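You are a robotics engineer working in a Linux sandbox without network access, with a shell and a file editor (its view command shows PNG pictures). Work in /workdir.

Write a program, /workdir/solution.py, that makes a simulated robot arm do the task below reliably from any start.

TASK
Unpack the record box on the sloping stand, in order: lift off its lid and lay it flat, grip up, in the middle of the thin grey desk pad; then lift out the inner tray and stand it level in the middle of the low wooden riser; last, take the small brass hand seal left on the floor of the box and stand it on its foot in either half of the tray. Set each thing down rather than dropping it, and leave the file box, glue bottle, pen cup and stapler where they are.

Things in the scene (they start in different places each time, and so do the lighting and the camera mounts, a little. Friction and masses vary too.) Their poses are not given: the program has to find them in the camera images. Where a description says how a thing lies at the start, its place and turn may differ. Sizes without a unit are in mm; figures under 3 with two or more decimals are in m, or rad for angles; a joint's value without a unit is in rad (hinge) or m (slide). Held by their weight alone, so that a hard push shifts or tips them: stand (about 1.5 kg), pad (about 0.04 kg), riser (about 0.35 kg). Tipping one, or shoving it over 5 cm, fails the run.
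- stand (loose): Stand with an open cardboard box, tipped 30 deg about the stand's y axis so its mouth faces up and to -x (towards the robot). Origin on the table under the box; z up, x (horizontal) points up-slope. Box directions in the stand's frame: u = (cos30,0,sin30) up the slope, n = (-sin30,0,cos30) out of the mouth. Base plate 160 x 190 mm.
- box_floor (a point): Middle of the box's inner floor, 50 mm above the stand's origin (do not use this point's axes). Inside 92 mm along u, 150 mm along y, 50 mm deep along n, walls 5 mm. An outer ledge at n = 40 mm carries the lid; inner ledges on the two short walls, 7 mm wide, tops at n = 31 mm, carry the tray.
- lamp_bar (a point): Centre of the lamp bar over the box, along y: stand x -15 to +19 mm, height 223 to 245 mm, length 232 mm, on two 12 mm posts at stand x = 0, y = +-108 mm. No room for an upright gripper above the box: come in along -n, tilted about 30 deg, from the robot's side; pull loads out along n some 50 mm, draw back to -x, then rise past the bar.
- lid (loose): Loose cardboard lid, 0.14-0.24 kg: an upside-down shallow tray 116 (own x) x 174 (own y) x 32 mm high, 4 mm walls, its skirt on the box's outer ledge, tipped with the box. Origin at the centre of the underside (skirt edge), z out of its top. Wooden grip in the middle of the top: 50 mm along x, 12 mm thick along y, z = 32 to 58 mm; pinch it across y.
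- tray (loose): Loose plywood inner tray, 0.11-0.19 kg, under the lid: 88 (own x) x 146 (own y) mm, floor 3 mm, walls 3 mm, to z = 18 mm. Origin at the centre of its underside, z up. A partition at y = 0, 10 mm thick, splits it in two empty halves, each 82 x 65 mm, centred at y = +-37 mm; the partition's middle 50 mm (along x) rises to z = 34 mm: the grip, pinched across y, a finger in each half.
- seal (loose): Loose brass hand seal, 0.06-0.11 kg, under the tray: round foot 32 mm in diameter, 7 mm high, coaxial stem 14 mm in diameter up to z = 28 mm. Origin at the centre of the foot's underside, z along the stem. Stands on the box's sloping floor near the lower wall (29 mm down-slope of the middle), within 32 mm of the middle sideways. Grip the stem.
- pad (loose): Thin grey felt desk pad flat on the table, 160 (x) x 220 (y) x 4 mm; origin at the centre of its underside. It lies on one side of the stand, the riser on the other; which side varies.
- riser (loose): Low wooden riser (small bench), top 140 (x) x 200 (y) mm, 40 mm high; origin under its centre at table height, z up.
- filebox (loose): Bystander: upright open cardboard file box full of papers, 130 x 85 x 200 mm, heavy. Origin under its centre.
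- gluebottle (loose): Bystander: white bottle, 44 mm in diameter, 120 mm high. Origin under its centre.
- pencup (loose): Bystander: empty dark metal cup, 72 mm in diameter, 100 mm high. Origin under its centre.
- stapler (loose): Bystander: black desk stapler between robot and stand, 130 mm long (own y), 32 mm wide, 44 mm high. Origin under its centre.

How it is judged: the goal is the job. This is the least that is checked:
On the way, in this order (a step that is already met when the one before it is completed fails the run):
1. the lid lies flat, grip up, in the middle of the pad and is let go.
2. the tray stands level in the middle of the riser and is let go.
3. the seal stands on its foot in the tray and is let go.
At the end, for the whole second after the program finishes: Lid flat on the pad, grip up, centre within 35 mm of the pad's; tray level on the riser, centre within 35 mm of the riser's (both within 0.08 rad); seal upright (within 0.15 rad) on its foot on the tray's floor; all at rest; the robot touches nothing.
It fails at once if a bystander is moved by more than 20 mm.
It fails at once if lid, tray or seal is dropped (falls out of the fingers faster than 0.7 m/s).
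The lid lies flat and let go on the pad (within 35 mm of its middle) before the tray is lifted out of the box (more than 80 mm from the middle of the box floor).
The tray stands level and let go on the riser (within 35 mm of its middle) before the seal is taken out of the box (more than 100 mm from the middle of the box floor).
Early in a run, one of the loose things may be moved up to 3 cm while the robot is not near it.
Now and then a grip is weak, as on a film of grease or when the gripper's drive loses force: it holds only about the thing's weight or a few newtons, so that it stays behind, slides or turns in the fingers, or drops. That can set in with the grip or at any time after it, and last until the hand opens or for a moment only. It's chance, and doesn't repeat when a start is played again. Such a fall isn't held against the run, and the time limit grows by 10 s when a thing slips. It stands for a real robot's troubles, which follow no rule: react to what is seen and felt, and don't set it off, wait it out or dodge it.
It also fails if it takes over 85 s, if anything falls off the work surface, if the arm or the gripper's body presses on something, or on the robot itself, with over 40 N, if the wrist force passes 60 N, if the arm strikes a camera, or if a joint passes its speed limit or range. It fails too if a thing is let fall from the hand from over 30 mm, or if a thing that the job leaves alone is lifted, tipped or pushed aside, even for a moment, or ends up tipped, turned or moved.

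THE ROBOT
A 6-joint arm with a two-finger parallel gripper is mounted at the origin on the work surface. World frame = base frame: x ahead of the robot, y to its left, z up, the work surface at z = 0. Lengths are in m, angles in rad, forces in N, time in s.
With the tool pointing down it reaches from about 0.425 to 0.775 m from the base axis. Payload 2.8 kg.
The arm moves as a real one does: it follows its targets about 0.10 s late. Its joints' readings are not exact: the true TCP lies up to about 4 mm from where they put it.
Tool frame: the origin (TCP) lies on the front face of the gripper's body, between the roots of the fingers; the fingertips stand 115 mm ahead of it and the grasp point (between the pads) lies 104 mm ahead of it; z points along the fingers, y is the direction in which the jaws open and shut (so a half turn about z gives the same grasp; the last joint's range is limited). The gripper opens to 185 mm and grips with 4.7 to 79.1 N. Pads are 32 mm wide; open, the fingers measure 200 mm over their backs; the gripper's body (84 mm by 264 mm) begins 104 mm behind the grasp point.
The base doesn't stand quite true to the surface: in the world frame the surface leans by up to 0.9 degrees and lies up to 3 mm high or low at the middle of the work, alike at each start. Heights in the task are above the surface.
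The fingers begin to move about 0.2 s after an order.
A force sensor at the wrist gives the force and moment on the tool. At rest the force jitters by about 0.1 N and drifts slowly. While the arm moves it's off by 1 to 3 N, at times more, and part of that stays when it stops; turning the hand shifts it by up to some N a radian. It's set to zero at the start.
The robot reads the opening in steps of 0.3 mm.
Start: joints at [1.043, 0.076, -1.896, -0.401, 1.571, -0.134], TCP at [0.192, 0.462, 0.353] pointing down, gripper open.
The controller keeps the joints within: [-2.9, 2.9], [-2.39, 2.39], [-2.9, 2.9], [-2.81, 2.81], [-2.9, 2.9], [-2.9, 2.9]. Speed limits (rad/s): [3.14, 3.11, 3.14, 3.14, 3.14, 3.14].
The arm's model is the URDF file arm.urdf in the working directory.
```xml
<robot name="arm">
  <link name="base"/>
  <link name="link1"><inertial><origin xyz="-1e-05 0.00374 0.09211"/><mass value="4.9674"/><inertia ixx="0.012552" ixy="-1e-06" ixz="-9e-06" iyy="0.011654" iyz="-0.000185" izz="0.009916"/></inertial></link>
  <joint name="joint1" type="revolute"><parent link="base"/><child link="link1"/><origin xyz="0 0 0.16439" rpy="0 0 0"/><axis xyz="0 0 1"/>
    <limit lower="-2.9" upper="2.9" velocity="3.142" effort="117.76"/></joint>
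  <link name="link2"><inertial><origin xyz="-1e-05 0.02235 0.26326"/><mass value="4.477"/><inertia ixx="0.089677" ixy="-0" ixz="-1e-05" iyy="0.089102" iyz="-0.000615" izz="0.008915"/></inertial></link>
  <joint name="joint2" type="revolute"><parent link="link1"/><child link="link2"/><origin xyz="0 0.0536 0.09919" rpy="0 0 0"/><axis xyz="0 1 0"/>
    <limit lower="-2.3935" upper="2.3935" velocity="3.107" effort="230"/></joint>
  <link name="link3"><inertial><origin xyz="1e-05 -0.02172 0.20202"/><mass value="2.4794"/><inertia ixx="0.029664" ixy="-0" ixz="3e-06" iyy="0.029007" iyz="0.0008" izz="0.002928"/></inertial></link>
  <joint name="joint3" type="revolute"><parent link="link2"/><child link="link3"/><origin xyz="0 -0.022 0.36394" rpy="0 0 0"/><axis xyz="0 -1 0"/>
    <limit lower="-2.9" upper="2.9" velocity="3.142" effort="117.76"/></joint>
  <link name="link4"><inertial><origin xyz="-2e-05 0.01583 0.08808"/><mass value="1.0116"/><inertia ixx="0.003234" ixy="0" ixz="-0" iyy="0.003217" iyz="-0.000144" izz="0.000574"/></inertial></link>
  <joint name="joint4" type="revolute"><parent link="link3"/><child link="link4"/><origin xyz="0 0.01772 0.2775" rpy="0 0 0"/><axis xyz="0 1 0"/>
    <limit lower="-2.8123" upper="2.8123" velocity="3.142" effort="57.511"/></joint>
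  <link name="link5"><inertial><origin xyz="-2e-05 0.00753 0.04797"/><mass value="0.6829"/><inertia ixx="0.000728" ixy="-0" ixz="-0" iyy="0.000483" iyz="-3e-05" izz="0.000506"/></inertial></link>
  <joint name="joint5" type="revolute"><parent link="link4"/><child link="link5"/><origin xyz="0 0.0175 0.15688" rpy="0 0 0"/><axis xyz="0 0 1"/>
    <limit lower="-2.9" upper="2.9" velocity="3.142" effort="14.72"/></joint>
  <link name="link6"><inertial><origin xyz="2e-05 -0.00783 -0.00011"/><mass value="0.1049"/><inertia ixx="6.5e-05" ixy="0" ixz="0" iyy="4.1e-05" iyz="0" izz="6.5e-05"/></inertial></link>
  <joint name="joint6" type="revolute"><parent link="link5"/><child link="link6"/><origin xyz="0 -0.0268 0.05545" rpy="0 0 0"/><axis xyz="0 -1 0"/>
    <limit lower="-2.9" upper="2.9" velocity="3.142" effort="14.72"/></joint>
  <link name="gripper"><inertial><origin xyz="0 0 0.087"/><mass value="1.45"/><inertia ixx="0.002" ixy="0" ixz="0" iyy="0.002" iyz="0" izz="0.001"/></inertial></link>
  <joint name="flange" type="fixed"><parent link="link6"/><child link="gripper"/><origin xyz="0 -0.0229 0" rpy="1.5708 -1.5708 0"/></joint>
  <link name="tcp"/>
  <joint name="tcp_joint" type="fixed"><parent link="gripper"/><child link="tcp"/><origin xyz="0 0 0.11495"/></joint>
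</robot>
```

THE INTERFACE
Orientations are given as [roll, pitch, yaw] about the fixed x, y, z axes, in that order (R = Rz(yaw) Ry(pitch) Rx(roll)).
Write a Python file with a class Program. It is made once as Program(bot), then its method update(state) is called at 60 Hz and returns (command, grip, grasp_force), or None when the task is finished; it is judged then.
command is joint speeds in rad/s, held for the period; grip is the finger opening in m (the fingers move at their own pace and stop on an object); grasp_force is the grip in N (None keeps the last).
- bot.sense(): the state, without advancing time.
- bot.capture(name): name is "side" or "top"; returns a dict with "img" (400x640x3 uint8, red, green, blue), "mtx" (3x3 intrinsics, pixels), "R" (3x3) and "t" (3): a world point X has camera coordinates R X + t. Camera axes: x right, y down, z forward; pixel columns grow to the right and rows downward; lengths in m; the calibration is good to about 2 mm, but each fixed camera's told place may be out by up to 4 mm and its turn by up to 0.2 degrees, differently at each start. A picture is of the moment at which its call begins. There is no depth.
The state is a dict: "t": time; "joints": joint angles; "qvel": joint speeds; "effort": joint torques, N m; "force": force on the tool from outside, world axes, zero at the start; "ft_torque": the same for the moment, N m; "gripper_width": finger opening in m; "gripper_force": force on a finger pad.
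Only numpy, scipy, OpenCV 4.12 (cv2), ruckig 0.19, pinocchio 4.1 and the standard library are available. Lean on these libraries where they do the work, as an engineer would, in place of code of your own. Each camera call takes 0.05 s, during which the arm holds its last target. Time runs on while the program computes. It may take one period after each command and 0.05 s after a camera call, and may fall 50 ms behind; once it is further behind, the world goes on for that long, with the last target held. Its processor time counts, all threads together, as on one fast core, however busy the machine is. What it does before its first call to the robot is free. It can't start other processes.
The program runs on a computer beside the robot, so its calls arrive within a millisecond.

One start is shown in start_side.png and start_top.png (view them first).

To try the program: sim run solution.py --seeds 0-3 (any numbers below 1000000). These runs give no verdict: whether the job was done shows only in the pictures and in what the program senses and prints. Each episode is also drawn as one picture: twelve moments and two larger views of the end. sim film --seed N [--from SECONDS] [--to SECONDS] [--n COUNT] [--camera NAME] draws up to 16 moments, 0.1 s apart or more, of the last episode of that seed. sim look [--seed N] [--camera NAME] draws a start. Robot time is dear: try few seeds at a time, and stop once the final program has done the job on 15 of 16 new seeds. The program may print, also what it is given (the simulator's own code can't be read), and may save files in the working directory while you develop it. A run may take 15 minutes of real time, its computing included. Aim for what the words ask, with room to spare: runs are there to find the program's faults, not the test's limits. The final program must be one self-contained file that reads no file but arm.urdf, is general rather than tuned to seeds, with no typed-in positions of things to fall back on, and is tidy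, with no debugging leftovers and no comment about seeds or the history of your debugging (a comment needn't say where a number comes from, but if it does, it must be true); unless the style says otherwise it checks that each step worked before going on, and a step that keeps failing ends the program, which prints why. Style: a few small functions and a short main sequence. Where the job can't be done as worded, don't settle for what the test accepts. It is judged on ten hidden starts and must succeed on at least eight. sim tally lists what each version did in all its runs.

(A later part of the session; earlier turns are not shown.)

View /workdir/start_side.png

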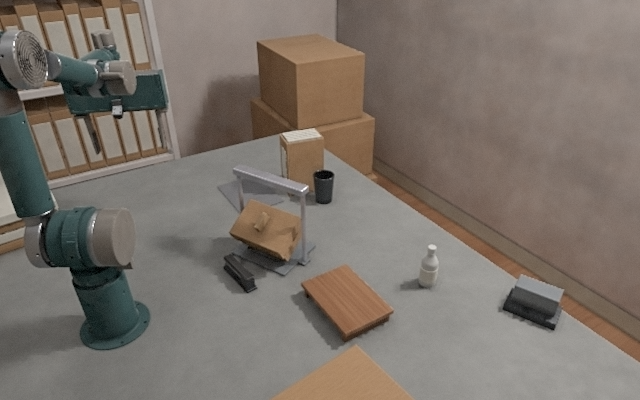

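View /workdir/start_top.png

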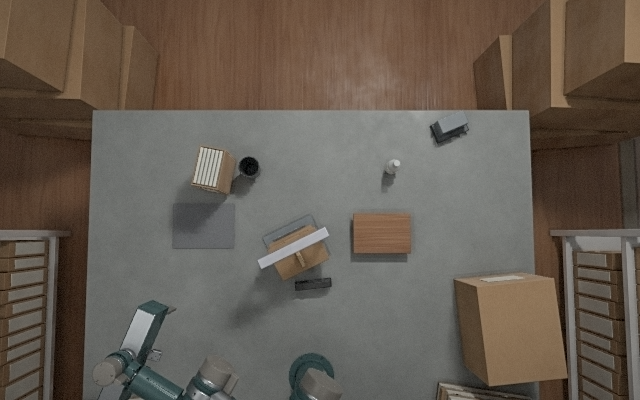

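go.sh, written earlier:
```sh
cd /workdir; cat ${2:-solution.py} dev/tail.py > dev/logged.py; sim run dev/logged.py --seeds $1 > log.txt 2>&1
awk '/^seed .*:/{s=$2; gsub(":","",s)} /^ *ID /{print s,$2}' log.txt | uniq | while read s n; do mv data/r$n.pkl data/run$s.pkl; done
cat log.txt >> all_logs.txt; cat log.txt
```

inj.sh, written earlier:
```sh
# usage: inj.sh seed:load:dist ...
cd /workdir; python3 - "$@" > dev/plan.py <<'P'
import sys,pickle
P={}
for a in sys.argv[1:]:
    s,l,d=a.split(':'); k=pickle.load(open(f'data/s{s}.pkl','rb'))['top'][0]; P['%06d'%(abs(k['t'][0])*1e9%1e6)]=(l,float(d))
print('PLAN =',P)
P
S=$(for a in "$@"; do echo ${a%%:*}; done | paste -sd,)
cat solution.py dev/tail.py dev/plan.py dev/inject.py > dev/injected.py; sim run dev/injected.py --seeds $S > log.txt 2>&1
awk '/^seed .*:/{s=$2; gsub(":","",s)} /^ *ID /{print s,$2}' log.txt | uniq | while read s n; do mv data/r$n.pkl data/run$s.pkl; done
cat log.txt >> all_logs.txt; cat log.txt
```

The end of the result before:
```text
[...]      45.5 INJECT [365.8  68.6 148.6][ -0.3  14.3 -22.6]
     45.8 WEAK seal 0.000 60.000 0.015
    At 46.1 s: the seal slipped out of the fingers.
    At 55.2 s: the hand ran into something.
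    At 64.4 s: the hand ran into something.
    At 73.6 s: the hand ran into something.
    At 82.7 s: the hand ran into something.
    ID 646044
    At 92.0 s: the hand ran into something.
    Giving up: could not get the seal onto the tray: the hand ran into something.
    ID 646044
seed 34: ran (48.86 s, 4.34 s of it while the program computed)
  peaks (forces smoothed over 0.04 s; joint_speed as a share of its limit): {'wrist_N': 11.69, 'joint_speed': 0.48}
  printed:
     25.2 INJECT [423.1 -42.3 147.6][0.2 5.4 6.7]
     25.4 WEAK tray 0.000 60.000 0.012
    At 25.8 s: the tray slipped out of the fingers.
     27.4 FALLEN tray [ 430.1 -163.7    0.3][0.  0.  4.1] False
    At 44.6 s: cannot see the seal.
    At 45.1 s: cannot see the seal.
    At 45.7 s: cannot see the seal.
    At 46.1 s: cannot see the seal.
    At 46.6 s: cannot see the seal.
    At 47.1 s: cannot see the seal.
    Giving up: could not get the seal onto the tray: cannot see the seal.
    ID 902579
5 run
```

```bash
cd /workdir && cat solution.py
```

```bash
cd /workdir && cat dev/go.sh dev/inj.sh dev/tail.py dev/shots.py dev/rep.py dev/ends.py; sim tally | tail -30; grep -n -E "yellow|seal" log.txt | tail -40
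```

```text
"""Unpack the record box: lid onto the pad, tray onto the riser, seal into the tray.

The cameras place things to within a few millimetres; slow touches do the rest. Every step is
checked, and a load that ends up in the wrong place is found and picked up again.

Poses are 4x4 matrices in the world frame. The hand frame lies between the fingertips, with z
back along the fingers and y along the jaws' travel. A shape is a list of blocks.
"""
from dataclasses import dataclass
from functools import cached_property
from itertools import product

import cv2
import numpy as np
import pinocchio as pin
from scipy.ndimage import convolve1d

cv2.setNumThreads(1)
norm, inv, rad = np.linalg.norm, np.linalg.inv, np.radians
DT = 1 / 60
UP = np.array([0, 0, 1.0])


class Trouble(Exception):
    """A step did not work; it may be tried again."""


# ---------------------------------------------------------------- geometry

def pose(xyz=(0, 0, 0), yaw=0.0, tilt=0.0, roll=0.0):
    """A positive tilt raises the frame's x axis."""
    T = np.eye(4)
    T[:3, :3] = pin.rpy.rpyToMatrix(float(roll), float(-tilt), float(yaw))
    T[:3, 3] = xyz
    return T


def apply(T, points):
    return np.asarray(points) @ T[:3, :3].T + T[:3, 3]


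def shifted(T, step):
    return pose(step) @ T


def heading(T):
    return np.arctan2(-T[0, 1], T[1, 1])


def lean(T):
    return np.arccos(np.clip(T[2, 2], -1, 1))


def alike(A, B, distance, angle):
    offset = inv(A) @ B
    return norm(offset[:3, 3]) < distance and norm(pin.log3(offset[:3, :3])) < angle


def line(*corners):
    """Closely spaced poses along straight lines through the corners."""
    poses = [corners[0]]
    for a, b in zip(corners, corners[1:]):
        turn = pin.log3(a[:3, :3].T @ b[:3, :3])
        n = 1 + int(max(norm(b[:3, 3] - a[:3, 3]) / 0.015, norm(turn) / 0.08))
        for share in np.arange(1, n + 1) / n:
            poses.append(a + share * (b - a))
            poses[-1][:3, :3] = a[:3, :3] @ pin.exp3(share * turn)
    return poses


def distances(points):
    """The distance along a chain of points to each of them."""
    return np.r_[0, np.cumsum(norm(np.diff(points, axis=0), axis=1))]


def block(x, y, z, frame=np.eye(4)):
    """(pose, half sizes) from extents in mm; a single number means plus and minus that."""
    low, high = np.array([(-e, e) if np.isscalar(e) else e for e in (x, y, z)]).T / 1000
    return frame @ pose((low + high) / 2), (high - low) / 2


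def walls(x, y, z, thickness, frame=np.eye(4)):
    """Four walls whose outsides lie at plus and minus x and y."""
    return [block(*extents, z, frame) for extents in (((-x, thickness - x), y), ((x - thickness, x), y),
                                                      (x, (-y, thickness - y)), (x, (y - thickness, y)))]


def moved(shape, T):
    return [(T @ frame, half) for frame, half in shape]


def edges(shape, step=0.008):
    """Points along the edges of a shape, and the edges' directions there."""
    points, directions = [], []
    for (frame, half), axis, a, b in product(shape, range(3), (-1, 1), (-1, 1)):
        n = int(2 * half[axis] / step)
        if n > 1:
            p = np.c_[(np.arange(n) + 0.5) * 2 / n - 1, np.full(n, a), np.full(n, b)]
            points.append(apply(frame, np.roll(p, axis, axis=1) * half))
            directions.append(np.tile(frame[:3, axis], (n, 1)))
    return np.vstack(points), np.vstack(directions)


def hidden(points, eye, shape):
    """Which of the points the shape hides from the eye."""
    frames = np.array([frame for frame, _ in shape])
    half = np.array([half for _, half in shape])[:, None] - 1e-4
    start = (points - frames[:, None, :3, 3]) @ frames[:, :3, :3]
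    ray = (eye - points) @ frames[:, :3, :3] + 1e-12
    a, b = (-half - start) / ray, (half - start) / ray
    enter, leave = np.minimum(a, b).max(2), np.maximum(a, b).min(2)
    return ((enter < leave) & (leave > 0)).any(0)


def clearances(points, poses, shape):
    """For each pose, the distance from the points it carries to the shape."""
    poses = np.array(poses)
    world = points @ poses[:, :3, :3].transpose(0, 2, 1) + poses[:, None, :3, 3]
    gaps = []
    for frame, half in shape:
        outside = np.maximum(abs((world - frame[:3, 3]) @ frame[:3, :3]) - half, 0)
        gaps.append(np.einsum('ijk,ijk->ij', outside, outside).min(1))
    return np.sqrt(np.min(gaps, axis=0))


# ---------------------------------------------------------------- the things

BOX = pose((0, 0, 0.05), tilt=rad(30))          # the box floor's (u, y, n) in the stand's frame
LAMP = [block((-15, 19), 116, (223, 245)), block(6, (102, 114), (6, 223)), block(6, (-114, -102), (6, 223))]
SHAPES = {
    'stand': LAMP + [block(80, 95, (0, 6)), block(49, 78, (-4, 0), BOX)]
    + walls(51, 80, (-5, 50), 5, BOX) + walls(58, 87, (36, 40), 8, BOX),
    'pad': [block(80, 110, (0, 4))],
    'riser': [block(70, 100, (30, 40))],
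    'filebox': [block(65, 42.5, (0, 200))],
    'lid': [block(58, 87, (0, 32)), block(25, 6, (32, 58))],
    'tray': walls(44, 73, (0, 18), 3) + [block(43, 72, (1, 3)), block(42, 5, (2, 18)), block(25, 5, (17, 34))],
    'seal': [block(16, 16, (0, 7)), block(7, 7, (7, 28))],
}


@dataclass(eq=False)
class Load:
    """A thing to be moved; heights and offsets are in its own frame."""
    name: str
    target: str
    level: float        # height, in the target's frame, of the surface it is set on
    seat: np.ndarray    # its pose when packed, in the stand's frame
    thickness: float    # of the part that is pinched
    floor: float        # height of the surface beside that part
    grasp: tuple        # where the fingertips go
    lift: float         # travel that frees it from the box


LID = Load('lid', 'pad', 0.004, BOX @ pose((-0.002, 0, 0.040)), 0.012, 0.032, (-0.003, 0, 0.036), 0.025)
TRAY = Load('tray', 'riser', 0.040, BOX @ pose((-0.001, 0, 0.031)), 0.010, 0.003, (-0.004, 0, 0.010), 0.034)
SEAL = Load('seal', 'tray', 0.003, BOX @ pose((-0.030, 0, 0)), 0.014, 0.0, (0.003, 0, 0.010), 0.063)
LOADS = (LID, TRAY, SEAL)
CLOSED_BOX = LAMP + moved(SHAPES['lid'], LID.seat)

BODY = [block((-62, 28), 134, (115, 220)), block(35, 35, (220, 355))]   # gripper body, and wrist
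BODY_POINTS = edges(BODY, 0.014)[0]
HAND_POINTS = edges(BODY + [block(16, 32.5, (12, 115))], 0.014)[0]      # with the open fingers
OPENING = 0.050
GENTLE, LIGHT, FIRM = 5.0, 8.0, 60.0            # grip forces: centring, setting down, carrying
CARRY_HEIGHT = 0.14                             # of a load's underside: above bottle, cup and stapler
CRUISE_HEIGHT = 0.17                            # of the empty fingertips
WALL_ROOM = 0.007                               # extra room at the box's lower wall on the way to the seal
VANTAGE = pose((0.35, 0, 0.32))                 # hand drawn back and up, out of the cameras' way
ASIDE = pose(yaw=1.1) @ VANTAGE                 # the same, but uncovering the table in front of the robot


# ---------------------------------------------------------------- vision

STANDING = [0.02, 0.02, 0.003, 0.003, 0.003, 0.1]       # how far a pose may be out: 3 shifts, 3 turns
TUMBLED = [0.02, 0.02, 0.02, 0.2, 0.2, 0.2]
WARMTH = {'riser': 0.6, 'stand': 0.6, 'filebox': 0.2, 'pad': -0.6}      # weight of wood colour in a match
SCATTER = {'closed box': (0.005, 0.035), 'stand': (0.01, 0.035), 'filebox': (0.012, 0.2),
           'pad': (0.005, 0.035), 'riser': (0.005, 0.035)}              # changes put down to noise


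class View:
    """A camera's picture as log brightness and two colour contrasts, with its calibration."""

    def __init__(self, shots):
        self.K, self.R, self.t = (shots[0][key] for key in ('mtx', 'R', 't'))
        self.eye = -self.R.T @ self.t
        self.rgb = np.mean([shot['img'] for shot in shots], axis=0, dtype=np.float32)
        self.img = cv2.transform(cv2.log(self.rgb + 10), np.float32([[1 / 3] * 3, [2, -2, 0], [1, 1, -2]]))
        middle = self.img[150:350:4, 200:440]
        self.noise = np.median(norm(np.diff(middle, axis=1), axis=2))
        self.table_colour = np.median(middle[..., 2])

    def project(self, points):
        c = (points @ self.R.T + self.t) @ self.K.T
        return c[..., :2] / c[..., 2:]

    def unproject(self, pixel, z):
        ray = self.R.T @ inv(self.K) @ [*pixel, 1]
        return self.eye + ray * (z - self.eye[2]) / ray[2]

    def normals(self, points, directions):
        along = self.project(points + 1e-3 * directions) - self.project(points)
        return along[:, ::-1] * [1, -1] / norm(along, axis=1, keepdims=True)

    @cached_property
    def field(self):
        """Per pixel: the edge direction, as a doubled angle, and how wood-coloured it is."""
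        smooth = cv2.GaussianBlur(self.img, (0, 0), 0.8)
        gx, gy = (cv2.Sobel(smooth, -1, *d, ksize=1) for d in ((1, 0), (0, 1)))
        xx, xy, yy = (cv2.transform(p, np.ones((1, 3))) for p in (gx * gx, gx * gy, gy * gy))
        energy = xx + yy + 0.04 ** 2
        warm = np.clip((smooth[..., 2] - self.table_colour - 0.2) * 4, 0, 1)
        return cv2.merge([(xx - yy) / energy, 2 * xy / energy, warm])

    @cached_property
    def brass(self):
        """Per pixel: how much yellower it is than its surroundings."""
        smooth = cv2.GaussianBlur(self.rgb, (0, 0), 1.5)
        yellow = cv2.transform(cv2.log(smooth + 10) + smooth / 100, np.float32([[-1, 3, -2]]))
        return yellow - cv2.GaussianBlur(yellow, (0, 0), 5)

    def prefer(self, colour):
        """Make later searches favour this colour, in place of wood colour."""
        difference = cv2.GaussianBlur(self.img, (0, 0), 1.5)[..., 1:] - colour
        self.field[..., 2] = np.exp(-(difference ** 2).sum(2) / 0.15 ** 2)

    def erase(self, shape):
        """Keep the edges of something already identified out of later searches."""
        mask = np.zeros(self.img.shape[:2], np.uint8)
        for part in shape:
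            corners = np.rint(self.project(edges([part], 0.004)[0])).astype(np.int32)
            cv2.fillConvexPoly(mask, cv2.convexHull(corners), 1)
        self.field[cv2.dilate(mask, np.ones((5, 5))) > 0, :2] = 0


def sample(image, pixels):
    return cv2.remap(image, pixels.astype(np.float32), None, cv2.INTER_LINEAR, borderMode=cv2.BORDER_REPLICATE)


def best_first(results):
    return sorted(results, key=lambda result: -result[0])


def outlines(view, shape, poses):
    """For each pose: the shape's visible edge points and their doubled angles in the picture."""
    points, directions = edges(shape)
    for T in poses:
        seen = ~hidden(points, apply(inv(T), view.eye), shape)
        world = apply(T, points[seen])
        nx, ny = view.normals(world, directions[seen] @ T[:3, :3].T).T
        yield T, world, np.c_[nx * nx - ny * ny, 2 * nx * ny]


def search(view, shape, guesses, radius, warmth):
    """Slide each guess up to `radius` pixels to its best match: (match, pose) pairs, best first."""
    found = []
    for T, points, angles in outlines(view, shape, guesses):
        pixels = view.project(points)
        corner = pixels.min(0).astype(int)
        at = np.rint(pixels - corner).astype(np.int32)
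        template = np.zeros((*(at.max(0)[::-1] + 1), 3), np.float32)
        cv2.fillConvexPoly(template, cv2.convexHull(at), (0, 0, 1))
        template *= warmth / template.sum()
        np.add.at(template[..., :2], (at[:, 1], at[:, 0]), angles / len(at))
        low, high = np.maximum(corner - radius, 0), corner + at.max(0) + 1 + radius
        region = view.field[low[1]:high[1], low[0]:high[0]]
        if np.all(np.greater_equal(region.shape, template.shape)):
            _, match, _, best = cv2.minMaxLoc(cv2.matchTemplate(region, template, cv2.TM_CCORR))
            middle = points.mean(0)
            step = view.unproject(view.project(middle) + low + best - corner, middle[2]) - middle
            found.append((match, shifted(T, step)))
    return best_first(found)


def search_height(top, side, shape, found):
    """Slide each result of a top search along its line of sight to its best match from the side."""
    results = []
    for (match, _), (T, points, angles) in zip(found, outlines(side, shape, [T for _, T in found])):
        sight = top.eye - T[:3, 3]
        steps = np.outer(np.arange(-0.005, 0.11, 0.004) - points[:, 2].min(), sight / sight[2])
        matches = (sample(side.field, side.project(points + steps[:, None]))[..., :2] * angles).sum(2).mean(1)
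        results.append((match + matches.max(), shifted(T, steps[matches.argmax()])))
    return best_first(results)


def nearest_edges(view, pixels, normals, width, contrast):
    """Look across each predicted edge point: (offset to the edge seen, trust in it, support at the point)."""
    across = np.arange(-6, 6.1, 0.5)
    probes = pixels[:, None] + across[:, None] * normals[:, None]
    profile = sum(sample(view.img, probes + s * normals[:, None, ::-1] * [1, -1]) for s in (-1, 0, 1)) / 3
    step, across = norm(profile[:, 2:] - profile[:, :-2], axis=2) + 1e-6, across[1:-1]
    edge = (step / cv2.dilate(step, np.ones((1, 7)))) ** 4 / (1 + (contrast ** 2 + view.noise ** 2) / step ** 2)
    weight = edge * np.exp(-0.5 * (across / width) ** 2)
    total = weight.sum(1) + 1e-9
    return weight @ across / total, total / (total + 0.5), edge[:, abs(across) < 0.6].max(1)


def fit(views, shape, T, spread, screens, contrast):
    """Pull a shape's visible edges onto the pictures' edges: (score from 0 to 1, pose).

    Each picture may also shift by a pixel or so, which absorbs its camera's calibration error.
    """
    points, directions = edges(shape)
    visible = [~hidden(apply(T, points), view.eye, moved(shape, T) + screens) for view in views]
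    prior = np.r_[spread, [1.2] * 2 * len(views)] ** -2.0
    x, T = np.zeros(len(prior)), T.copy()
    for width in (2.5, 2, 1.5, 1.2, 1, 0.8, 0.7, 0.7):
        A, b, supports = np.diag(prior), -prior * x, [np.zeros(10)]
        for k, (view, seen) in enumerate(zip(views, visible)):
            if seen.any():
                p, shift = apply(T, points[seen]), slice(6 + 2 * k, 8 + 2 * k)
                pixels, n = view.project(p), view.normals(p, directions[seen] @ T[:3, :3].T)
                offset, trust, support = nearest_edges(view, pixels + x[shift], n, width, contrast)
                J = np.zeros((len(p), len(x)))
                J[:, :3] = 1e4 * ((view.project(p + 1e-4 * np.eye(3)[:, None]) - pixels) * n).sum(2).T
                J[:, 3:6], J[:, shift] = np.cross(p - T[:3, 3], J[:, :3]), n
                A, b = A + J.T * trust @ J, b + J.T * trust @ offset
                supports.append(support)
        dx = np.linalg.solve(A, b)
        x += dx
        T[:3, :3], T[:3, 3] = pin.exp3(dx[3:6]) @ T[:3, :3], T[:3, 3] + dx[:3]
    return np.concatenate(supports).mean(), T


class Scene:
    """Where the things are, as far as is known."""

    def __init__(self, bot, arm):
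        self.bot, self.arm, self.views, self.poses, self.colours = bot, arm, [], {}, {}

    def look(self, frames=2):
        self.views = [View([self.bot.capture(name) for _ in range(frames)]) for name in ('top', 'side')]
< truncated lines 334-599 >
            push = (push + (zero - self.state['force']) @ direction) / 2
            if push > firmness:
                contact = self.hand()
                self.nudge(-direction * speed * 0.12)       # the target runs this far ahead of the arm
                yield from self.move(shifted(self.hand(self.q), -direction * back_off), 0.06)
                return contact
        raise Trouble('felt nothing where a surface should be')

    def centre(self, thickness):
        """Close gently, giving way sideways until both fingers touch."""
        self.opening, self.force = 0.0, GENTLE
        zero, sideways, calm = (yield from self.mean_force(0.2)), self.hand()[:3, 1], 0
        for _ in self.wait(2.0):
            push = (self.state['force'] - zero) @ sideways
            if abs(push) > 2:
                self.nudge(sideways * np.sign(push) * 0.012 * DT)
            calm = calm + 1 if abs(push) <= 2 and self.state['gripper_width'] < thickness + 0.002 else 0
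            if calm > 6:
                return
            yield

    def pinch(self, load, in_hand):
        """Grip the load, and grip again if the pads do not press as hard as ordered."""
        for _ in range(3):
            yield from self.centre(load.thickness)
            if abs(self.state['gripper_width'] - load.thickness) > 0.003:
                raise Trouble(f'the fingers did not close on the {load.name} as they should')
            self.force = FIRM
            yield from self.wait(0.35)
            if not self.weak():
                self.load, self.in_hand = load, in_hand
                return
            print(f'The grip on the {load.name} is weak: gripping again.')
            yield from self.release(load.thickness + 0.02)
        raise Trouble(f'the grip on the {load.name} stays weak')

    def lighten(self):
        """Ease a sound grip, so that the load can settle in the fingers when it lands."""
        if not self.weak():
            self.force = LIGHT

    def release(self, opening):
        self.load, self.in_hand, self.opening = None, np.eye(4), opening
        yield from self.wait(0.5)


# ---------------------------------------------------------------- planning

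def routes(stand, start, goal, height):
    """Chains of points from start to goal, round the front of the stand or over it; shortest first."""
    def in_front(x, y, z):
        return np.r_[apply(stand, (x, y, 0))[:2], z]

    def ways_out(point, z):
        x, y, _ = apply(inv(stand), point)
        near_lamp = x > -0.12 and abs(y) < 0.2
        return [np.r_[point[:2], max(z, point[2])]] + ([in_front(-0.125, y, z)] if near_lamp else [])

    found = []
    for z in (height, height + 0.13):
        detours = [[]] + [[in_front(x, y, z)] for x in (-0.14, -0.2) for y in (-0.3, -0.2, 0, 0.2, 0.3)]
        found += [[start, first, *detour, last, goal]
                  for first, detour, last in product(ways_out(start, z), detours, ways_out(goal, z))]
    return sorted(found, key=lambda route: distances(route)[-1])


def plan_way(arm, scene, name, goal):
    """A clear way for the hand, or the named load in it, level while in the open: (hand poses, speeds)."""
    load, start = arm.load, arm.hand(arm.q) @ arm.in_hand
    points, obstacles = apply(inv(arm.in_hand), HAND_POINTS), scene.shape('pad', 'seal', name)
    if load:
        points = np.vstack([points, edges(SHAPES[load.name], 0.012)[0]])
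    yaws, best = np.unwrap([heading(start), heading(goal)]), (-np.inf, None)
    for route in routes(scene.poses['stand'], start[:3, 3], goal[:3, 3], CARRY_HEIGHT if load else CRUISE_HEIGHT):
        along = distances(route[1:-1])
        level = [pose(p, np.interp(s, [0, along[-1] + 1e-6], yaws)) for p, s in zip(route[1:-1], along)]
        poses = line(start, *level, goal)
        gaps, along = clearances(points, poses, obstacles), distances([T[:3, 3] for T in poses])
        # Aim for 30 mm of room and insist on 10, except near the ends, where there may be less.
        possible = np.minimum(gaps[0] + 0.1 * along, gaps[-1] + 0.1 * (along[-1] - along)) - 0.005
        spare, hands = (gaps - np.minimum(possible, 0.03)).min(), [T @ inv(arm.in_hand) for T in poses]
        safe = np.all(gaps > np.minimum(possible, 0.01))
        if safe and spare > best[0] and arm.solve_path(hands, arm.q) is not None:
            best = spare, (hands, np.clip(8 * gaps[1:], 0.15, 0.33 if load else 0.55))
            if spare >= 0:
                break
    if best[1] is None:
        raise Trouble('found no clear way')
    return best[1]


def boxed_grasps(load, at_wall):
    """Ways to take a load from the box, as hand poses in its frame: (above, entry, grasp, lifted).

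    The pinch leaves the hand free to tilt about the jaws' axis, so it can lean less than the box
    does, and straighten further as it lifts, where the elbow would otherwise fold too far.
    """
    room = (WALL_ROOM * at_wall, 0, 0)
    for tilt, straighten in product(rad([-5, -8, -10, -12, -14, -16, -18]), (0, 2.5 * load.lift)):
        grasp = pose(load.grasp, tilt=tilt)
        lifted = shifted(grasp, (0.001, 0, load.lift)) @ pose(tilt=-straighten)
        yield shifted(lifted, room), shifted(grasp, room), grasp, lifted


def loose_grasps(load, T, stand):
    """The same for a load lying anywhere else. It is never lifted towards the overhanging box."""
    away = T[:3, 2] - max(T[:3, 2] @ stand[:3, 0], 0) * stand[:3, 0]
    spins, tilts = (range(-90, 91, 30), (0, -10, 10)) if load is SEAL else ((0, 180), range(-40, 41, 10))
    for spin, tilt in product(rad(spins), rad(tilts)):
        grasp = pose(yaw=spin) @ pose(load.grasp, tilt=tilt)
        yield shifted(grasp, 0.04 * UP), grasp, grasp, shifted(grasp, 0.04 * away @ T[:3, :3])


def plan_grasp(arm, scene, load, T, at_wall):
    """The reachable grasp that has the most room and is the least awkward."""
    obstacles, best = scene.shape('pad', 'seal', load.name), (-np.inf, None)
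    if scene.in_box(load):
        options, points = boxed_grasps(load, at_wall), BODY_POINTS
    else:
        options, points = loose_grasps(load, T, scene.poses['stand']), HAND_POINTS
    for above, entry, grasp, lifted in options:
        lowest = shifted(entry, (load.floor - entry[2, 3]) * UP)
        poses = [T @ P for P in line(above, lowest, grasp, lifted)]
        gap = clearances(points, poses, obstacles).min()
        merit = min(gap, 0.025) - 0.01 * lean(lifted) - 0.001 * abs(heading(poses[0]))
        if gap > 0.007 and merit > best[0] and arm.reaches(poses):
            best = merit, (above, entry, grasp, lifted)
    if best[1] is None:
        raise Trouble(f'cannot reach the {load.name}')
    return best[1]


def plan_spot(arm, scene, load):
    """The load's pose on its target: lined up with it if the hand has room."""
    target, obstacles = scene.poses[load.target], scene.shape('pad', 'riser', 'lid', 'tray', 'seal')
    sides = (-0.0375, 0.0375) if load is SEAL else (0, -0.008, 0.008)
    best = (-np.inf, None)
    for turn, side, flip in product(rad([0, 10, -10, 20, -20, 35, -35, 60, -60, 90, -90]), sides, (0, np.pi)):
        T = pose(apply(target, (0, side, load.level)), heading(target) + turn + flip)
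        hands = [shifted(T, z * UP) @ inv(arm.in_hand) for z in (-0.01, 0.04, CARRY_HEIGHT - T[2, 3])]
        gap = clearances(HAND_POINTS, hands, obstacles).min()
        merit = min(gap, 0.018) - 0.012 * abs(turn) - 0.003 * abs(heading(hands[0])) - 0.3 * abs(side)
        merit -= 0.001 * norm(T[:2, 3])
        if gap > 0.008 and merit > best[0] and arm.reaches(hands):
            best = merit, T
    if best[1] is None:
        raise Trouble(f'no room to set the {load.name} down')
    return best[1]


# ---------------------------------------------------------------- the job

class Program:
    def __init__(self, bot):
        self.arm = Arm(bot)
        self.scene = Scene(bot, self.arm)
        self.bias = np.zeros(3)     # where the fingers find the box, less where the cameras see it
        self.lost = False           # whether the load may have ended up somewhere unplanned
        self.steps = self.main()

    def update(self, state):
        arm, before = self.arm, self.arm.q
        arm.sense(state)
        try:
            next(self.steps)
        except StopIteration:
            return None
        except Trouble as trouble:
            print(f'Giving up: {trouble}.')
            return None
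        return (arm.q - before) / DT, arm.opening, arm.force

    def main(self):
        yield from self.look(frames=3)
        self.scene.survey()
        for load in LOADS:
            yield from self.deliver(load)
        print('Done: the lid is on the pad, the tray on the riser and the seal in the tray.')

    def deliver(self, load):
        """Move a load to its target, from wherever it is, until it is seen to be there."""
        arm, reason = self.arm, 'it does not stay where it is put'
        for _ in range(6):
            try:
                if not arm.load:
                    yield from self.inspect(load)
                    if self.scene.in_place(load):
                        return
                    yield from self.pick(load)
                yield from self.place(load)
            except Trouble as trouble:
                reason = str(trouble)
                print(f'At {arm.state["t"]:.1f} s: {reason}.')
                if arm.dropped():
                    self.scene.poses[load.name], self.lost = arm.hand() @ arm.in_hand, True
                    yield from arm.release(OPENING)
        raise Trouble(f'could not get the {load.name} onto the {load.target}: {reason}')

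    def look(self, frames=2):
        yield from self.arm.wait(0.15)
        self.scene.look(frames)

    def travel(self, load, goal):
        yield from self.arm.follow(*plan_way(self.arm, self.scene, load.name, goal))

    def vantage(self, load):
        """Where to look from: aside if a lost load may lie under the usual place, or was not seen from it."""
        hand, (x, y, _) = self.arm.hand(), self.scene.poses[load.name][:3, 3]
        covered = x < 0.48 and abs(y) < 0.2 and not self.scene.in_box(load) and not alike(hand, ASIDE, 0.01, 0.05)
        return ASIDE if self.lost and (covered or alike(hand, VANTAGE, 0.01, 0.05)) else VANTAGE

    def inspect(self, load):
        """Draw back and see where the load and the furniture are now."""
        scene, vantage = self.scene, self.vantage(load)
        if not alike(self.arm.hand(), vantage, 0.01, 0.05):
            yield from self.travel(load, vantage)
        yield from self.look()
        scene.track('stand')
        scene.track('filebox')
        if load is SEAL:
            if self.lost or not scene.confirm_seal():
                scene.find_seal()
        else:
            scene.track(load.target)
            if self.lost or not scene.confirm(load):
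                scene.find_fallen(load)
        self.lost = False

    def aim(self, load):
        """The load's pose for the fingers to go to, and whether it is the seal at the box's lower wall."""
        T = self.scene.poses[load.name]
        if not self.scene.in_box(load):
            return T, False
        u, y, _ = apply(inv(self.scene.seat(load)), T[:3, 3])
        at_wall = load is SEAL and u < 0.01
        y = np.clip(y, -0.028, 0.028)       # keeps the outer finger off the tray's ledge
        return shifted(self.scene.seat(load) @ pose((0 if at_wall else u, y, 0)), self.bias), at_wall

    def pick(self, load):
        """Grip the load and lift it free; if that fails, open the hand and back out."""
        arm, scene = self.arm, self.scene
        T, at_wall = self.aim(load)
        above, entry, grasp, lifted = plan_grasp(arm, scene, load, T, at_wall)
        arm.opening = OPENING
        yield from self.travel(load, T @ above)
        if scene.in_box(LID):
            yield from self.look()
            if scene.track('stand'):
                raise Trouble('the stand has moved')
        try:
            yield from self.feel_way_in(load, T, entry)
            if at_wall:
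                yield from arm.touch(-T[:3, 0], 0.025, grasp[0, 3])
            yield from arm.pinch(load, inv(grasp))
            if scene.in_box(load):
                self.bias += apply(inv(T), arm.hand()[:3, 3])[1] * T[:3, 1]
            yield from self.lift(load, inv(grasp) @ lifted)
        except Trouble:
            self.lost = True
            yield from arm.release(OPENING)
            yield from arm.move(T @ above, 0.08)
            raise

    def feel_way_in(self, load, T, grasp):
        """Lower the open fingers until they touch the surface beside the grip, then rise to its height."""
        boxed, up = self.scene.in_box(load), T[:3, 2]
        touching = load.floor + 0.016 * abs(grasp[2, 0])    # a tilted finger lands on its corner
        if boxed:       # its height is known well enough to cover most of the way quickly
            margin = 0.008 if self.bias.any() else 0.013
            yield from self.arm.move(T @ shifted(grasp, (touching + margin - grasp[2, 3]) * UP), 0.1)
        contact = yield from self.arm.touch(-up, 0.025 if boxed else 0.06, max(grasp[2, 3] - touching, 0.001))
        if boxed:
            self.bias += (apply(inv(T), contact[:3, 3])[2] - touching) * up

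    def lift(self, load, motion):
        """Lift the load free and have a last look at its target; put it back if it snags or the grip fails."""
        arm, gripped = self.arm, self.arm.hand(self.arm.q)
        try:
            yield from arm.move(gripped @ motion, 0.1, until=arm.failing)
        except Trouble:
            if not arm.dropped():
                arm.lighten()
                yield from arm.move(gripped, 0.04)
            raise
        if load is not SEAL and not arm.weak():
            yield from self.look()
            self.scene.track(load.target)
        if arm.failing():
            yield from arm.move(gripped @ pose(0.002 * UP), 0.06, until=lambda: not arm.weak())
            if arm.weak():
                raise Trouble(f'the grip on the {load.name} was failing, so it was put back')
        if not alike(arm.hand(arm.q), gripped @ motion, 0.002, 0.02):
            yield from arm.move(gripped @ motion, 0.1)

    def place(self, load):
        """Carry the load over, lower it until it lands, and let go."""
        arm = self.arm
        T = plan_spot(arm, self.scene, load)
        yield from self.travel(load, shifted(T, 0.03 * UP))
        arm.lighten()
        if not arm.weak_time:       # otherwise it may hang lower than it did
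            yield from arm.move(shifted(T, 0.012 * UP) @ inv(arm.in_hand), 0.05)
        contact = yield from arm.touch(-UP, 0.045, 0, firmness=4.0)
        self.scene.poses[load.name] = shifted(T, np.clip((contact @ arm.in_hand - T)[2, 3], -0.006, 0.006) * UP)
        yield from arm.release(load.thickness + 0.016)
        yield from arm.move(shifted(arm.hand(arm.q), 0.04 * UP), 0.15)
```

```text
cd /workdir; cat ${2:-solution.py} dev/tail.py > dev/logged.py; sim run dev/logged.py --seeds $1 > log.txt 2>&1
awk '/^seed .*:/{s=$2; gsub(":","",s)} /^ *ID /{print s,$2}' log.txt | uniq | while read s n; do mv data/r$n.pkl data/run$s.pkl; done
cat log.txt >> all_logs.txt; cat log.txt
# usage: inj.sh seed:load:dist ...
cd /workdir; python3 - "$@" > dev/plan.py <<'P'
import sys,pickle
P={}
for a in sys.argv[1:]:
    s,l,d=a.split(':'); k=pickle.load(open(f'data/s{s}.pkl','rb'))['top'][0]; P['%06d'%(abs(k['t'][0])*1e9%1e6)]=(l,float(d))
print('PLAN =',P)
P
S=$(for a in "$@"; do echo ${a%%:*}; done | paste -sd,)
cat solution.py dev/tail.py dev/plan.py dev/inject.py > dev/injected.py; sim run dev/injected.py --seeds $S > log.txt 2>&1
awk '/^seed .*:/{s=$2; gsub(":","",s)} /^ *ID /{print s,$2}' log.txt | uniq | while read s n; do mv data/r$n.pkl data/run$s.pkl; done
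cat log.txt >> all_logs.txt; cat log.txt


# ======== development logging (not part of the solution) ========
import pickle as _pk
np.set_printoptions(precision=3, suppress=True, linewidth=220)
_Base = Program; _P = []
def _fmt(a):
    if isinstance(a, np.ndarray) and a.shape == (4, 4):
        return '%s%s' % ((a[:3, 3] * 1000).round(1), np.degrees(pin.rpy.matrixToRpy(a[:3, :3].copy())).round(1))
    if isinstance(a, (float, np.floating)): return '%.3f' % a
    if isinstance(a, Load): return a.name
    if isinstance(a, tuple): return ' '.join(map(_fmt, a))
    return str(a)
def _log(*a):
    s = _P[0]; s.notes.append((s.arm.state['t'], _fmt(a))); print('%5.1f' % s.arm.state['t'], _fmt(a))
def _wrap(o, n, f):
    g = o[n] if isinstance(o, dict) else getattr(o, n)
    def w(*a, **k):
        r = g(*a, **k); f(r, *a, **k); return r
    o.__setitem__(n, w) if isinstance(o, dict) else setattr(o, n, w)
_wrap(Scene, 'best_fit', lambda r, s, n, g, sp=STANDING, closed=False: _log('fit', n, 'T' if sp is TUMBLED else 'S', *r))
_wrap(Scene, 'track', lambda r, s, n: r and _log('NUDGED', n, s.poses[n]))
_wrap(Scene, 'yellowest', lambda r, *a: _log('yellow', *r))
_wrap(Scene, 'find_fallen', lambda r, s, l: _log('FALLEN', l, s.poses[l.name], s.in_box(l)))
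_wrap(Scene, 'colour', lambda r, s, l, T: _log('colour', r, T))
_wrap(Scene, 'in_place', lambda r, s, l: r and _log('inplace', l, inv(s.poses[l.target]) @ s.poses[l.name]))
_wrap(globals(), 'plan_grasp', lambda r, *a: _log('grasp', *r))
_wrap(globals(), 'plan_spot', lambda r, *a: _log('spot', r))
_t = Arm.touch
def _touch(s, d, *a, **k):
    h = s.hand(); r = yield from _t(s, d, *a, **k); _log('touch', d.round(1), 1000 * float((r - h)[:3, 3] @ d), _P[0].bias * 1000); return r
Arm.touch = _touch
class _Bot:
    def __init__(s, bot): s.bot, s.shots = bot, []
    def sense(s): return s.bot.sense()
    def capture(s, name):
        k = s.bot.capture(name); s.shots.append((name, s.owner.arm.state, k, dict(s.owner.scene.poses))); return k
class Program(_Base):
    def __init__(s, bot):
        s.b = _Bot(bot); s.b.owner = s; s.rec = []; s.notes = []; _P[:] = [s]
        _Base.__init__(s, s.b); s.saved = 0; s.weak = 0
    def save(s):
        n = '%06d' % (abs(s.b.shots[0][2]['t'][0]) * 1e9 % 1e6)
        _pk.dump((s.rec, s.b.shots, s.notes), open('data/r%s.pkl' % n, 'wb')); return n
    def update(s, st):
        r = _Base.update(s, st); a = s.arm
        s.rec.append((st, a.q, a.opening, a.force, a.load.name if a.load else ''))
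        s.weak = s.weak + 1 if a.load and a.weak() else 0
        if s.weak == 2: _log('WEAK', a.load.name, st['gripper_force'], a.force, st['gripper_width'])
        if r is None or (st['t'] > 84 and not s.saved): s.saved = 1; print('ID', s.save())
        return r
import sys,pickle; sys.path.insert(0,'.')
from solution import *
# usage: seed t0 t1 [name]  -> zoomed pairs around thing or hand
rec,shots,notes=pickle.load(open(f'data/run{sys.argv[1]}.pkl','rb'))
class B:
    def sense(s): return rec[0][0]
arm=Arm(B()); t0,t1=float(sys.argv[2]),float(sys.argv[3]); R=int(sys.argv[5]) if len(sys.argv)>5 else 45
G={}
for name,st,k,poses in shots:
    if t0<=st['t']<=t1: G.setdefault(st['t'],{}).setdefault(name,[]).append((st,k,poses))
cols=[]
for t,g in G.items():
    col=[]
    for name in('top','side'):
        if name not in g: col.append(np.zeros((380,380,3),np.uint8)); continue
        st,_,poses=g[name][0]; v=View([k for _,k,_ in g[name]])
        c=arm.hand(st['joints'])[:3,3] if sys.argv[4]=='hand' else poses[sys.argv[4]][:3,3]+[0,0,.05]
        im=cv2.getRectSubPix(np.clip(v.rgb[...,::-1]*1.3,0,255).astype(np.uint8),(2*R+1,2*R+1),tuple(map(float,v.project(c).round())))
        col.append(cv2.putText(cv2.resize(im,(380,380),interpolation=cv2.INTER_CUBIC),'%.1f'%t,(5,20),0,.6,(0,255,255),2))
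    cols.append(np.vstack(col))
while len(cols)>5 and len(cols)%5: cols.append(cols[0]*0)
cv2.imwrite('pics/z.png',np.vstack([np.hstack(cols[i:i+5]) for i in range(0,len(cols),5)]))
import sys,pickle,time; sys.path.insert(0,'.'); sys.path.insert(0,'dev')
from solution import *
np.set_printoptions(precision=3, suppress=True, linewidth=220)
def fmt(a): return '%s%s' % ((a[:3, 3] * 1000).round(1), np.degrees(pin.rpy.matrixToRpy(a[:3, :3].copy())).round(1))
def looks(seed):
    rec,shots,notes=pickle.load(open(f'data/run{seed}.pkl','rb'))
    class B:
        def sense(s): return rec[0][0]
    arm=Arm(B()); G={}; hold={r[0]['t']:r[4] for r in rec}
    for name,st,k,poses in shots: G.setdefault(st['t'],{}).setdefault(name,[]).append((st,k,poses))
    for t,g in G.items():
        sc=Scene(None,arm); arm.state=g['top'][0][0]; sc.poses=dict(g['top'][0][2]); sc.views=[View([k for _,k,_ in g[n]]) for n in('top','side') if n in g]
        yield t,sc,hold.get(t,''),notes
def draw(v,shape,T,others=[],S=6,R=40):
    P,_=edges(shape,.004); p=apply(T,P); p=p[~hidden(p,v.eye,moved(shape,T)+others)]; uv=v.project(p)
    c=np.round(v.project(apply(T,P).mean(0))).astype(int)
    im=cv2.getRectSubPix(np.clip(v.rgb[...,::-1]*1.3,0,255).astype(np.uint8),(2*R+1,2*R+1),(float(c[0]),float(c[1]))); im=cv2.resize(im,None,fx=S,fy=S,interpolation=cv2.INTER_CUBIC)
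    for q in (uv-c+R+.5)*S-.5: cv2.circle(im,tuple(np.round(q).astype(int)),1,(0,255,0),-1)
    return im
from rep import *
rows=[]
for seed in sys.argv[1:]:
    t,sc,_,_=list(looks(seed))[-1]
    def crop(v,c,R): return cv2.resize(cv2.getRectSubPix(np.clip(v.rgb[...,::-1]*1.25,0,255).astype(np.uint8),(2*R+1,2*R+1),tuple(map(float,v.project(c)))),(230,230),interpolation=cv2.INTER_CUBIC)
    p,r=sc.poses['pad'][:3,3],sc.poses['riser'][:3,3]+[0,0,.045]; a,b=sc.views
    rows.append(cv2.putText(np.hstack([crop(a,p,42),crop(b,p,55),crop(a,r,38),crop(b,r,45 if r[1]<0 else 28)]),seed,(4,18),0,.6,(0,255,255),2))
if len(rows)%2: rows.append(rows[0]*0)
cv2.imwrite('pics/ends.png',np.vstack([np.hstack(rows[i:i+2]) for i in range(0,len(rows),2)]))
versions 1-2: 58 runs
version 3, dev/exp1.py: 1 runs, on seeds 2; peak wrist force 49 N, highest fall 0 mm, largest shift of a thing to be left alone 0 mm
version 4, dev/logged.py: 1 runs, on seeds 0; peak wrist force 0 N, highest fall 0 mm, largest shift of a thing to be left alone 0 mm
version 5, dev/logged.py: 1 runs, on seeds 0; peak wrist force 8 N, highest fall 0 mm, largest shift of a thing to be left alone 7 mm
version 6, dev/logged.py: 4 runs, on seeds 1-4; peak wrist force 62 N, highest fall 0 mm, largest shift of a thing to be left alone 4 mm
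version 7, dev/logged.py: 4 runs, on seeds 1-2,5-6; peak wrist force 39 N, highest fall 18 mm, largest shift of a thing to be left alone 16 mm
version 8, dev/logged.py: 8 runs, on seeds 1,7-13; peak wrist force 13 N, highest fall 0 mm, largest shift of a thing to be left alone 4 mm
version 9, dev/logged.py: 8 runs, on seeds 11,16,18,22,24,32,38,47; peak wrist force 10 N, highest fall 0 mm, largest shift of a thing to be left alone 4 mm
version 10, dev/injected.py: 3 runs, on seeds 17,19,21; peak wrist force 16 N, highest fall 102 mm, largest shift of a thing to be left alone 3 mm
version 11, dev/injected.py: 8 runs, on seeds 19-20,23,25-29; peak wrist force 67 N, highest fall 87 mm, largest shift of a thing to be left alone 24 mm
version 12, dev/injected.py: 6 runs, on seeds 23,26,28-31; peak wrist force 60 N, highest fall 71 mm, largest shift of a thing to be left alone 26 mm
version 13, dev/logged.py: 1 runs, on seeds 11; peak wrist force 11 N, highest fall 0 mm, largest shift of a thing to be left alone 2 mm
version 14, dev/injected.py: 5 runs, on seeds 26,29,31,33-34; peak wrist force 24 N, highest fall 113 mm, largest shift of a thing to be left alone 14 mm
The program as it stands hasn't run.
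496:     44.6 yellow 0.177 [ 504.7 -468.2   39.2][ 0.  -0.   3.1]
497:     44.6 yellow 0.275 [477.2 364.4  42.5][ 0.  -0.   9.6]
498:     44.6 yellow 0.090 [459.1 196.9   0.4][ 0.  -0.   7.9]
499:    At 44.6 s: cannot see the seal.
502:     45.1 yellow 0.236 [519.  106.3  36. ][  0.  -29.8   7.9]
503:     45.1 yellow 0.236 [517.8 108.2  35.5][  0.  -29.8   7.9]
504:     45.1 yellow 0.155 [ 431.6 -358.1   44.5][ 0.  -0.   3.1]
505:     45.1 yellow 0.175 [ 504.7 -468.2   39.2][ 0.  -0.   3.1]
506:     45.1 yellow 0.275 [477.5 362.5  42.5][ 0.  -0.   9.6]
507:     45.1 yellow 0.018 [507.4 110.8   0.4][ 0.  -0.   7.9]
508:    At 45.1 s: cannot see the seal.
511:     45.7 yellow 0.213 [518.4 110.3  36. ][  0.  -29.8   7.9]
512:     45.7 yellow 0.213 [517.5 110.1  35.5][  0.  -29.8   7.9]
513:     45.7 yellow 0.150 [ 431.6 -358.1   44.5][ 0.  -0.   3.1]
514:     45.7 yellow 0.174 [ 502.8 -470.4   39.2][ 0.  -0.   3.1]
515:     45.7 yellow 0.268 [477.5 362.5  42.5][ 0.  -0.   9.6]
516:     45.7 yellow 0.002 [317.5 155.1   0.4][ 0.  -0.   7.9]
517:    At 45.7 s: cannot see the seal.
520:     46.1 yellow 0.219 [518.7 108.3  36. ][  0.  -29.8   7.9]
521:     46.1 yellow 0.220 [517.8 108.2  35.5][  0.  -29.8   7.9]
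522:     46.1 yellow 0.155 [ 431.6 -358.1   44.5][ 0.  -0.   3.1]
523:     46.1 yellow 0.167 [ 504.7 -468.2   39.2][ 0.  -0.   3.1]
524:     46.1 yellow 0.276 [479.5 362.8  42.5][ 0.  -0.   9.6]
525:     46.1 yellow 0.011 [495.  199.9   0.4][ 0.  -0.   7.9]
526:    At 46.1 s: cannot see the seal.
529:     46.6 yellow 0.223 [518.7 108.3  36. ][  0.  -29.8   7.9]
530:     46.6 yellow 0.225 [517.8 108.2  35.5][  0.  -29.8   7.9]
531:     46.6 yellow 0.154 [ 431.6 -358.1   44.5][ 0.  -0.   3.1]
532:     46.6 yellow 0.164 [ 504.7 -468.2   39.2][ 0.  -0.   3.1]
533:     46.6 yellow 0.271 [477.5 362.5  42.5][ 0.  -0.   9.6]
534:     46.6 yellow 0.095 [459.1 196.9   0.4][ 0.  -0.   7.9]
535:    At 46.6 s: cannot see the seal.
538:     47.1 yellow 0.230 [518.7 108.3  36. ][  0.  -29.8   7.9]
539:     47.1 yellow 0.231 [517.8 108.2  35.5][  0.  -29.8   7.9]
540:     47.1 yellow 0.153 [ 431.6 -358.1   44.5][ 0.  -0.   3.1]
541:     47.1 yellow 0.175 [ 504.7 -468.2   39.2][ 0.  -0.   3.1]
542:     47.1 yellow 0.273 [477.5 362.5  42.5][ 0.  -0.   9.6]
543:     47.1 yellow 0.003 [578.   96.3   0.4][ 0.  -0.   7.9]
544:    At 47.1 s: cannot see the seal.
545:    Giving up: could not get the seal onto the tray: cannot see the seal.
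```

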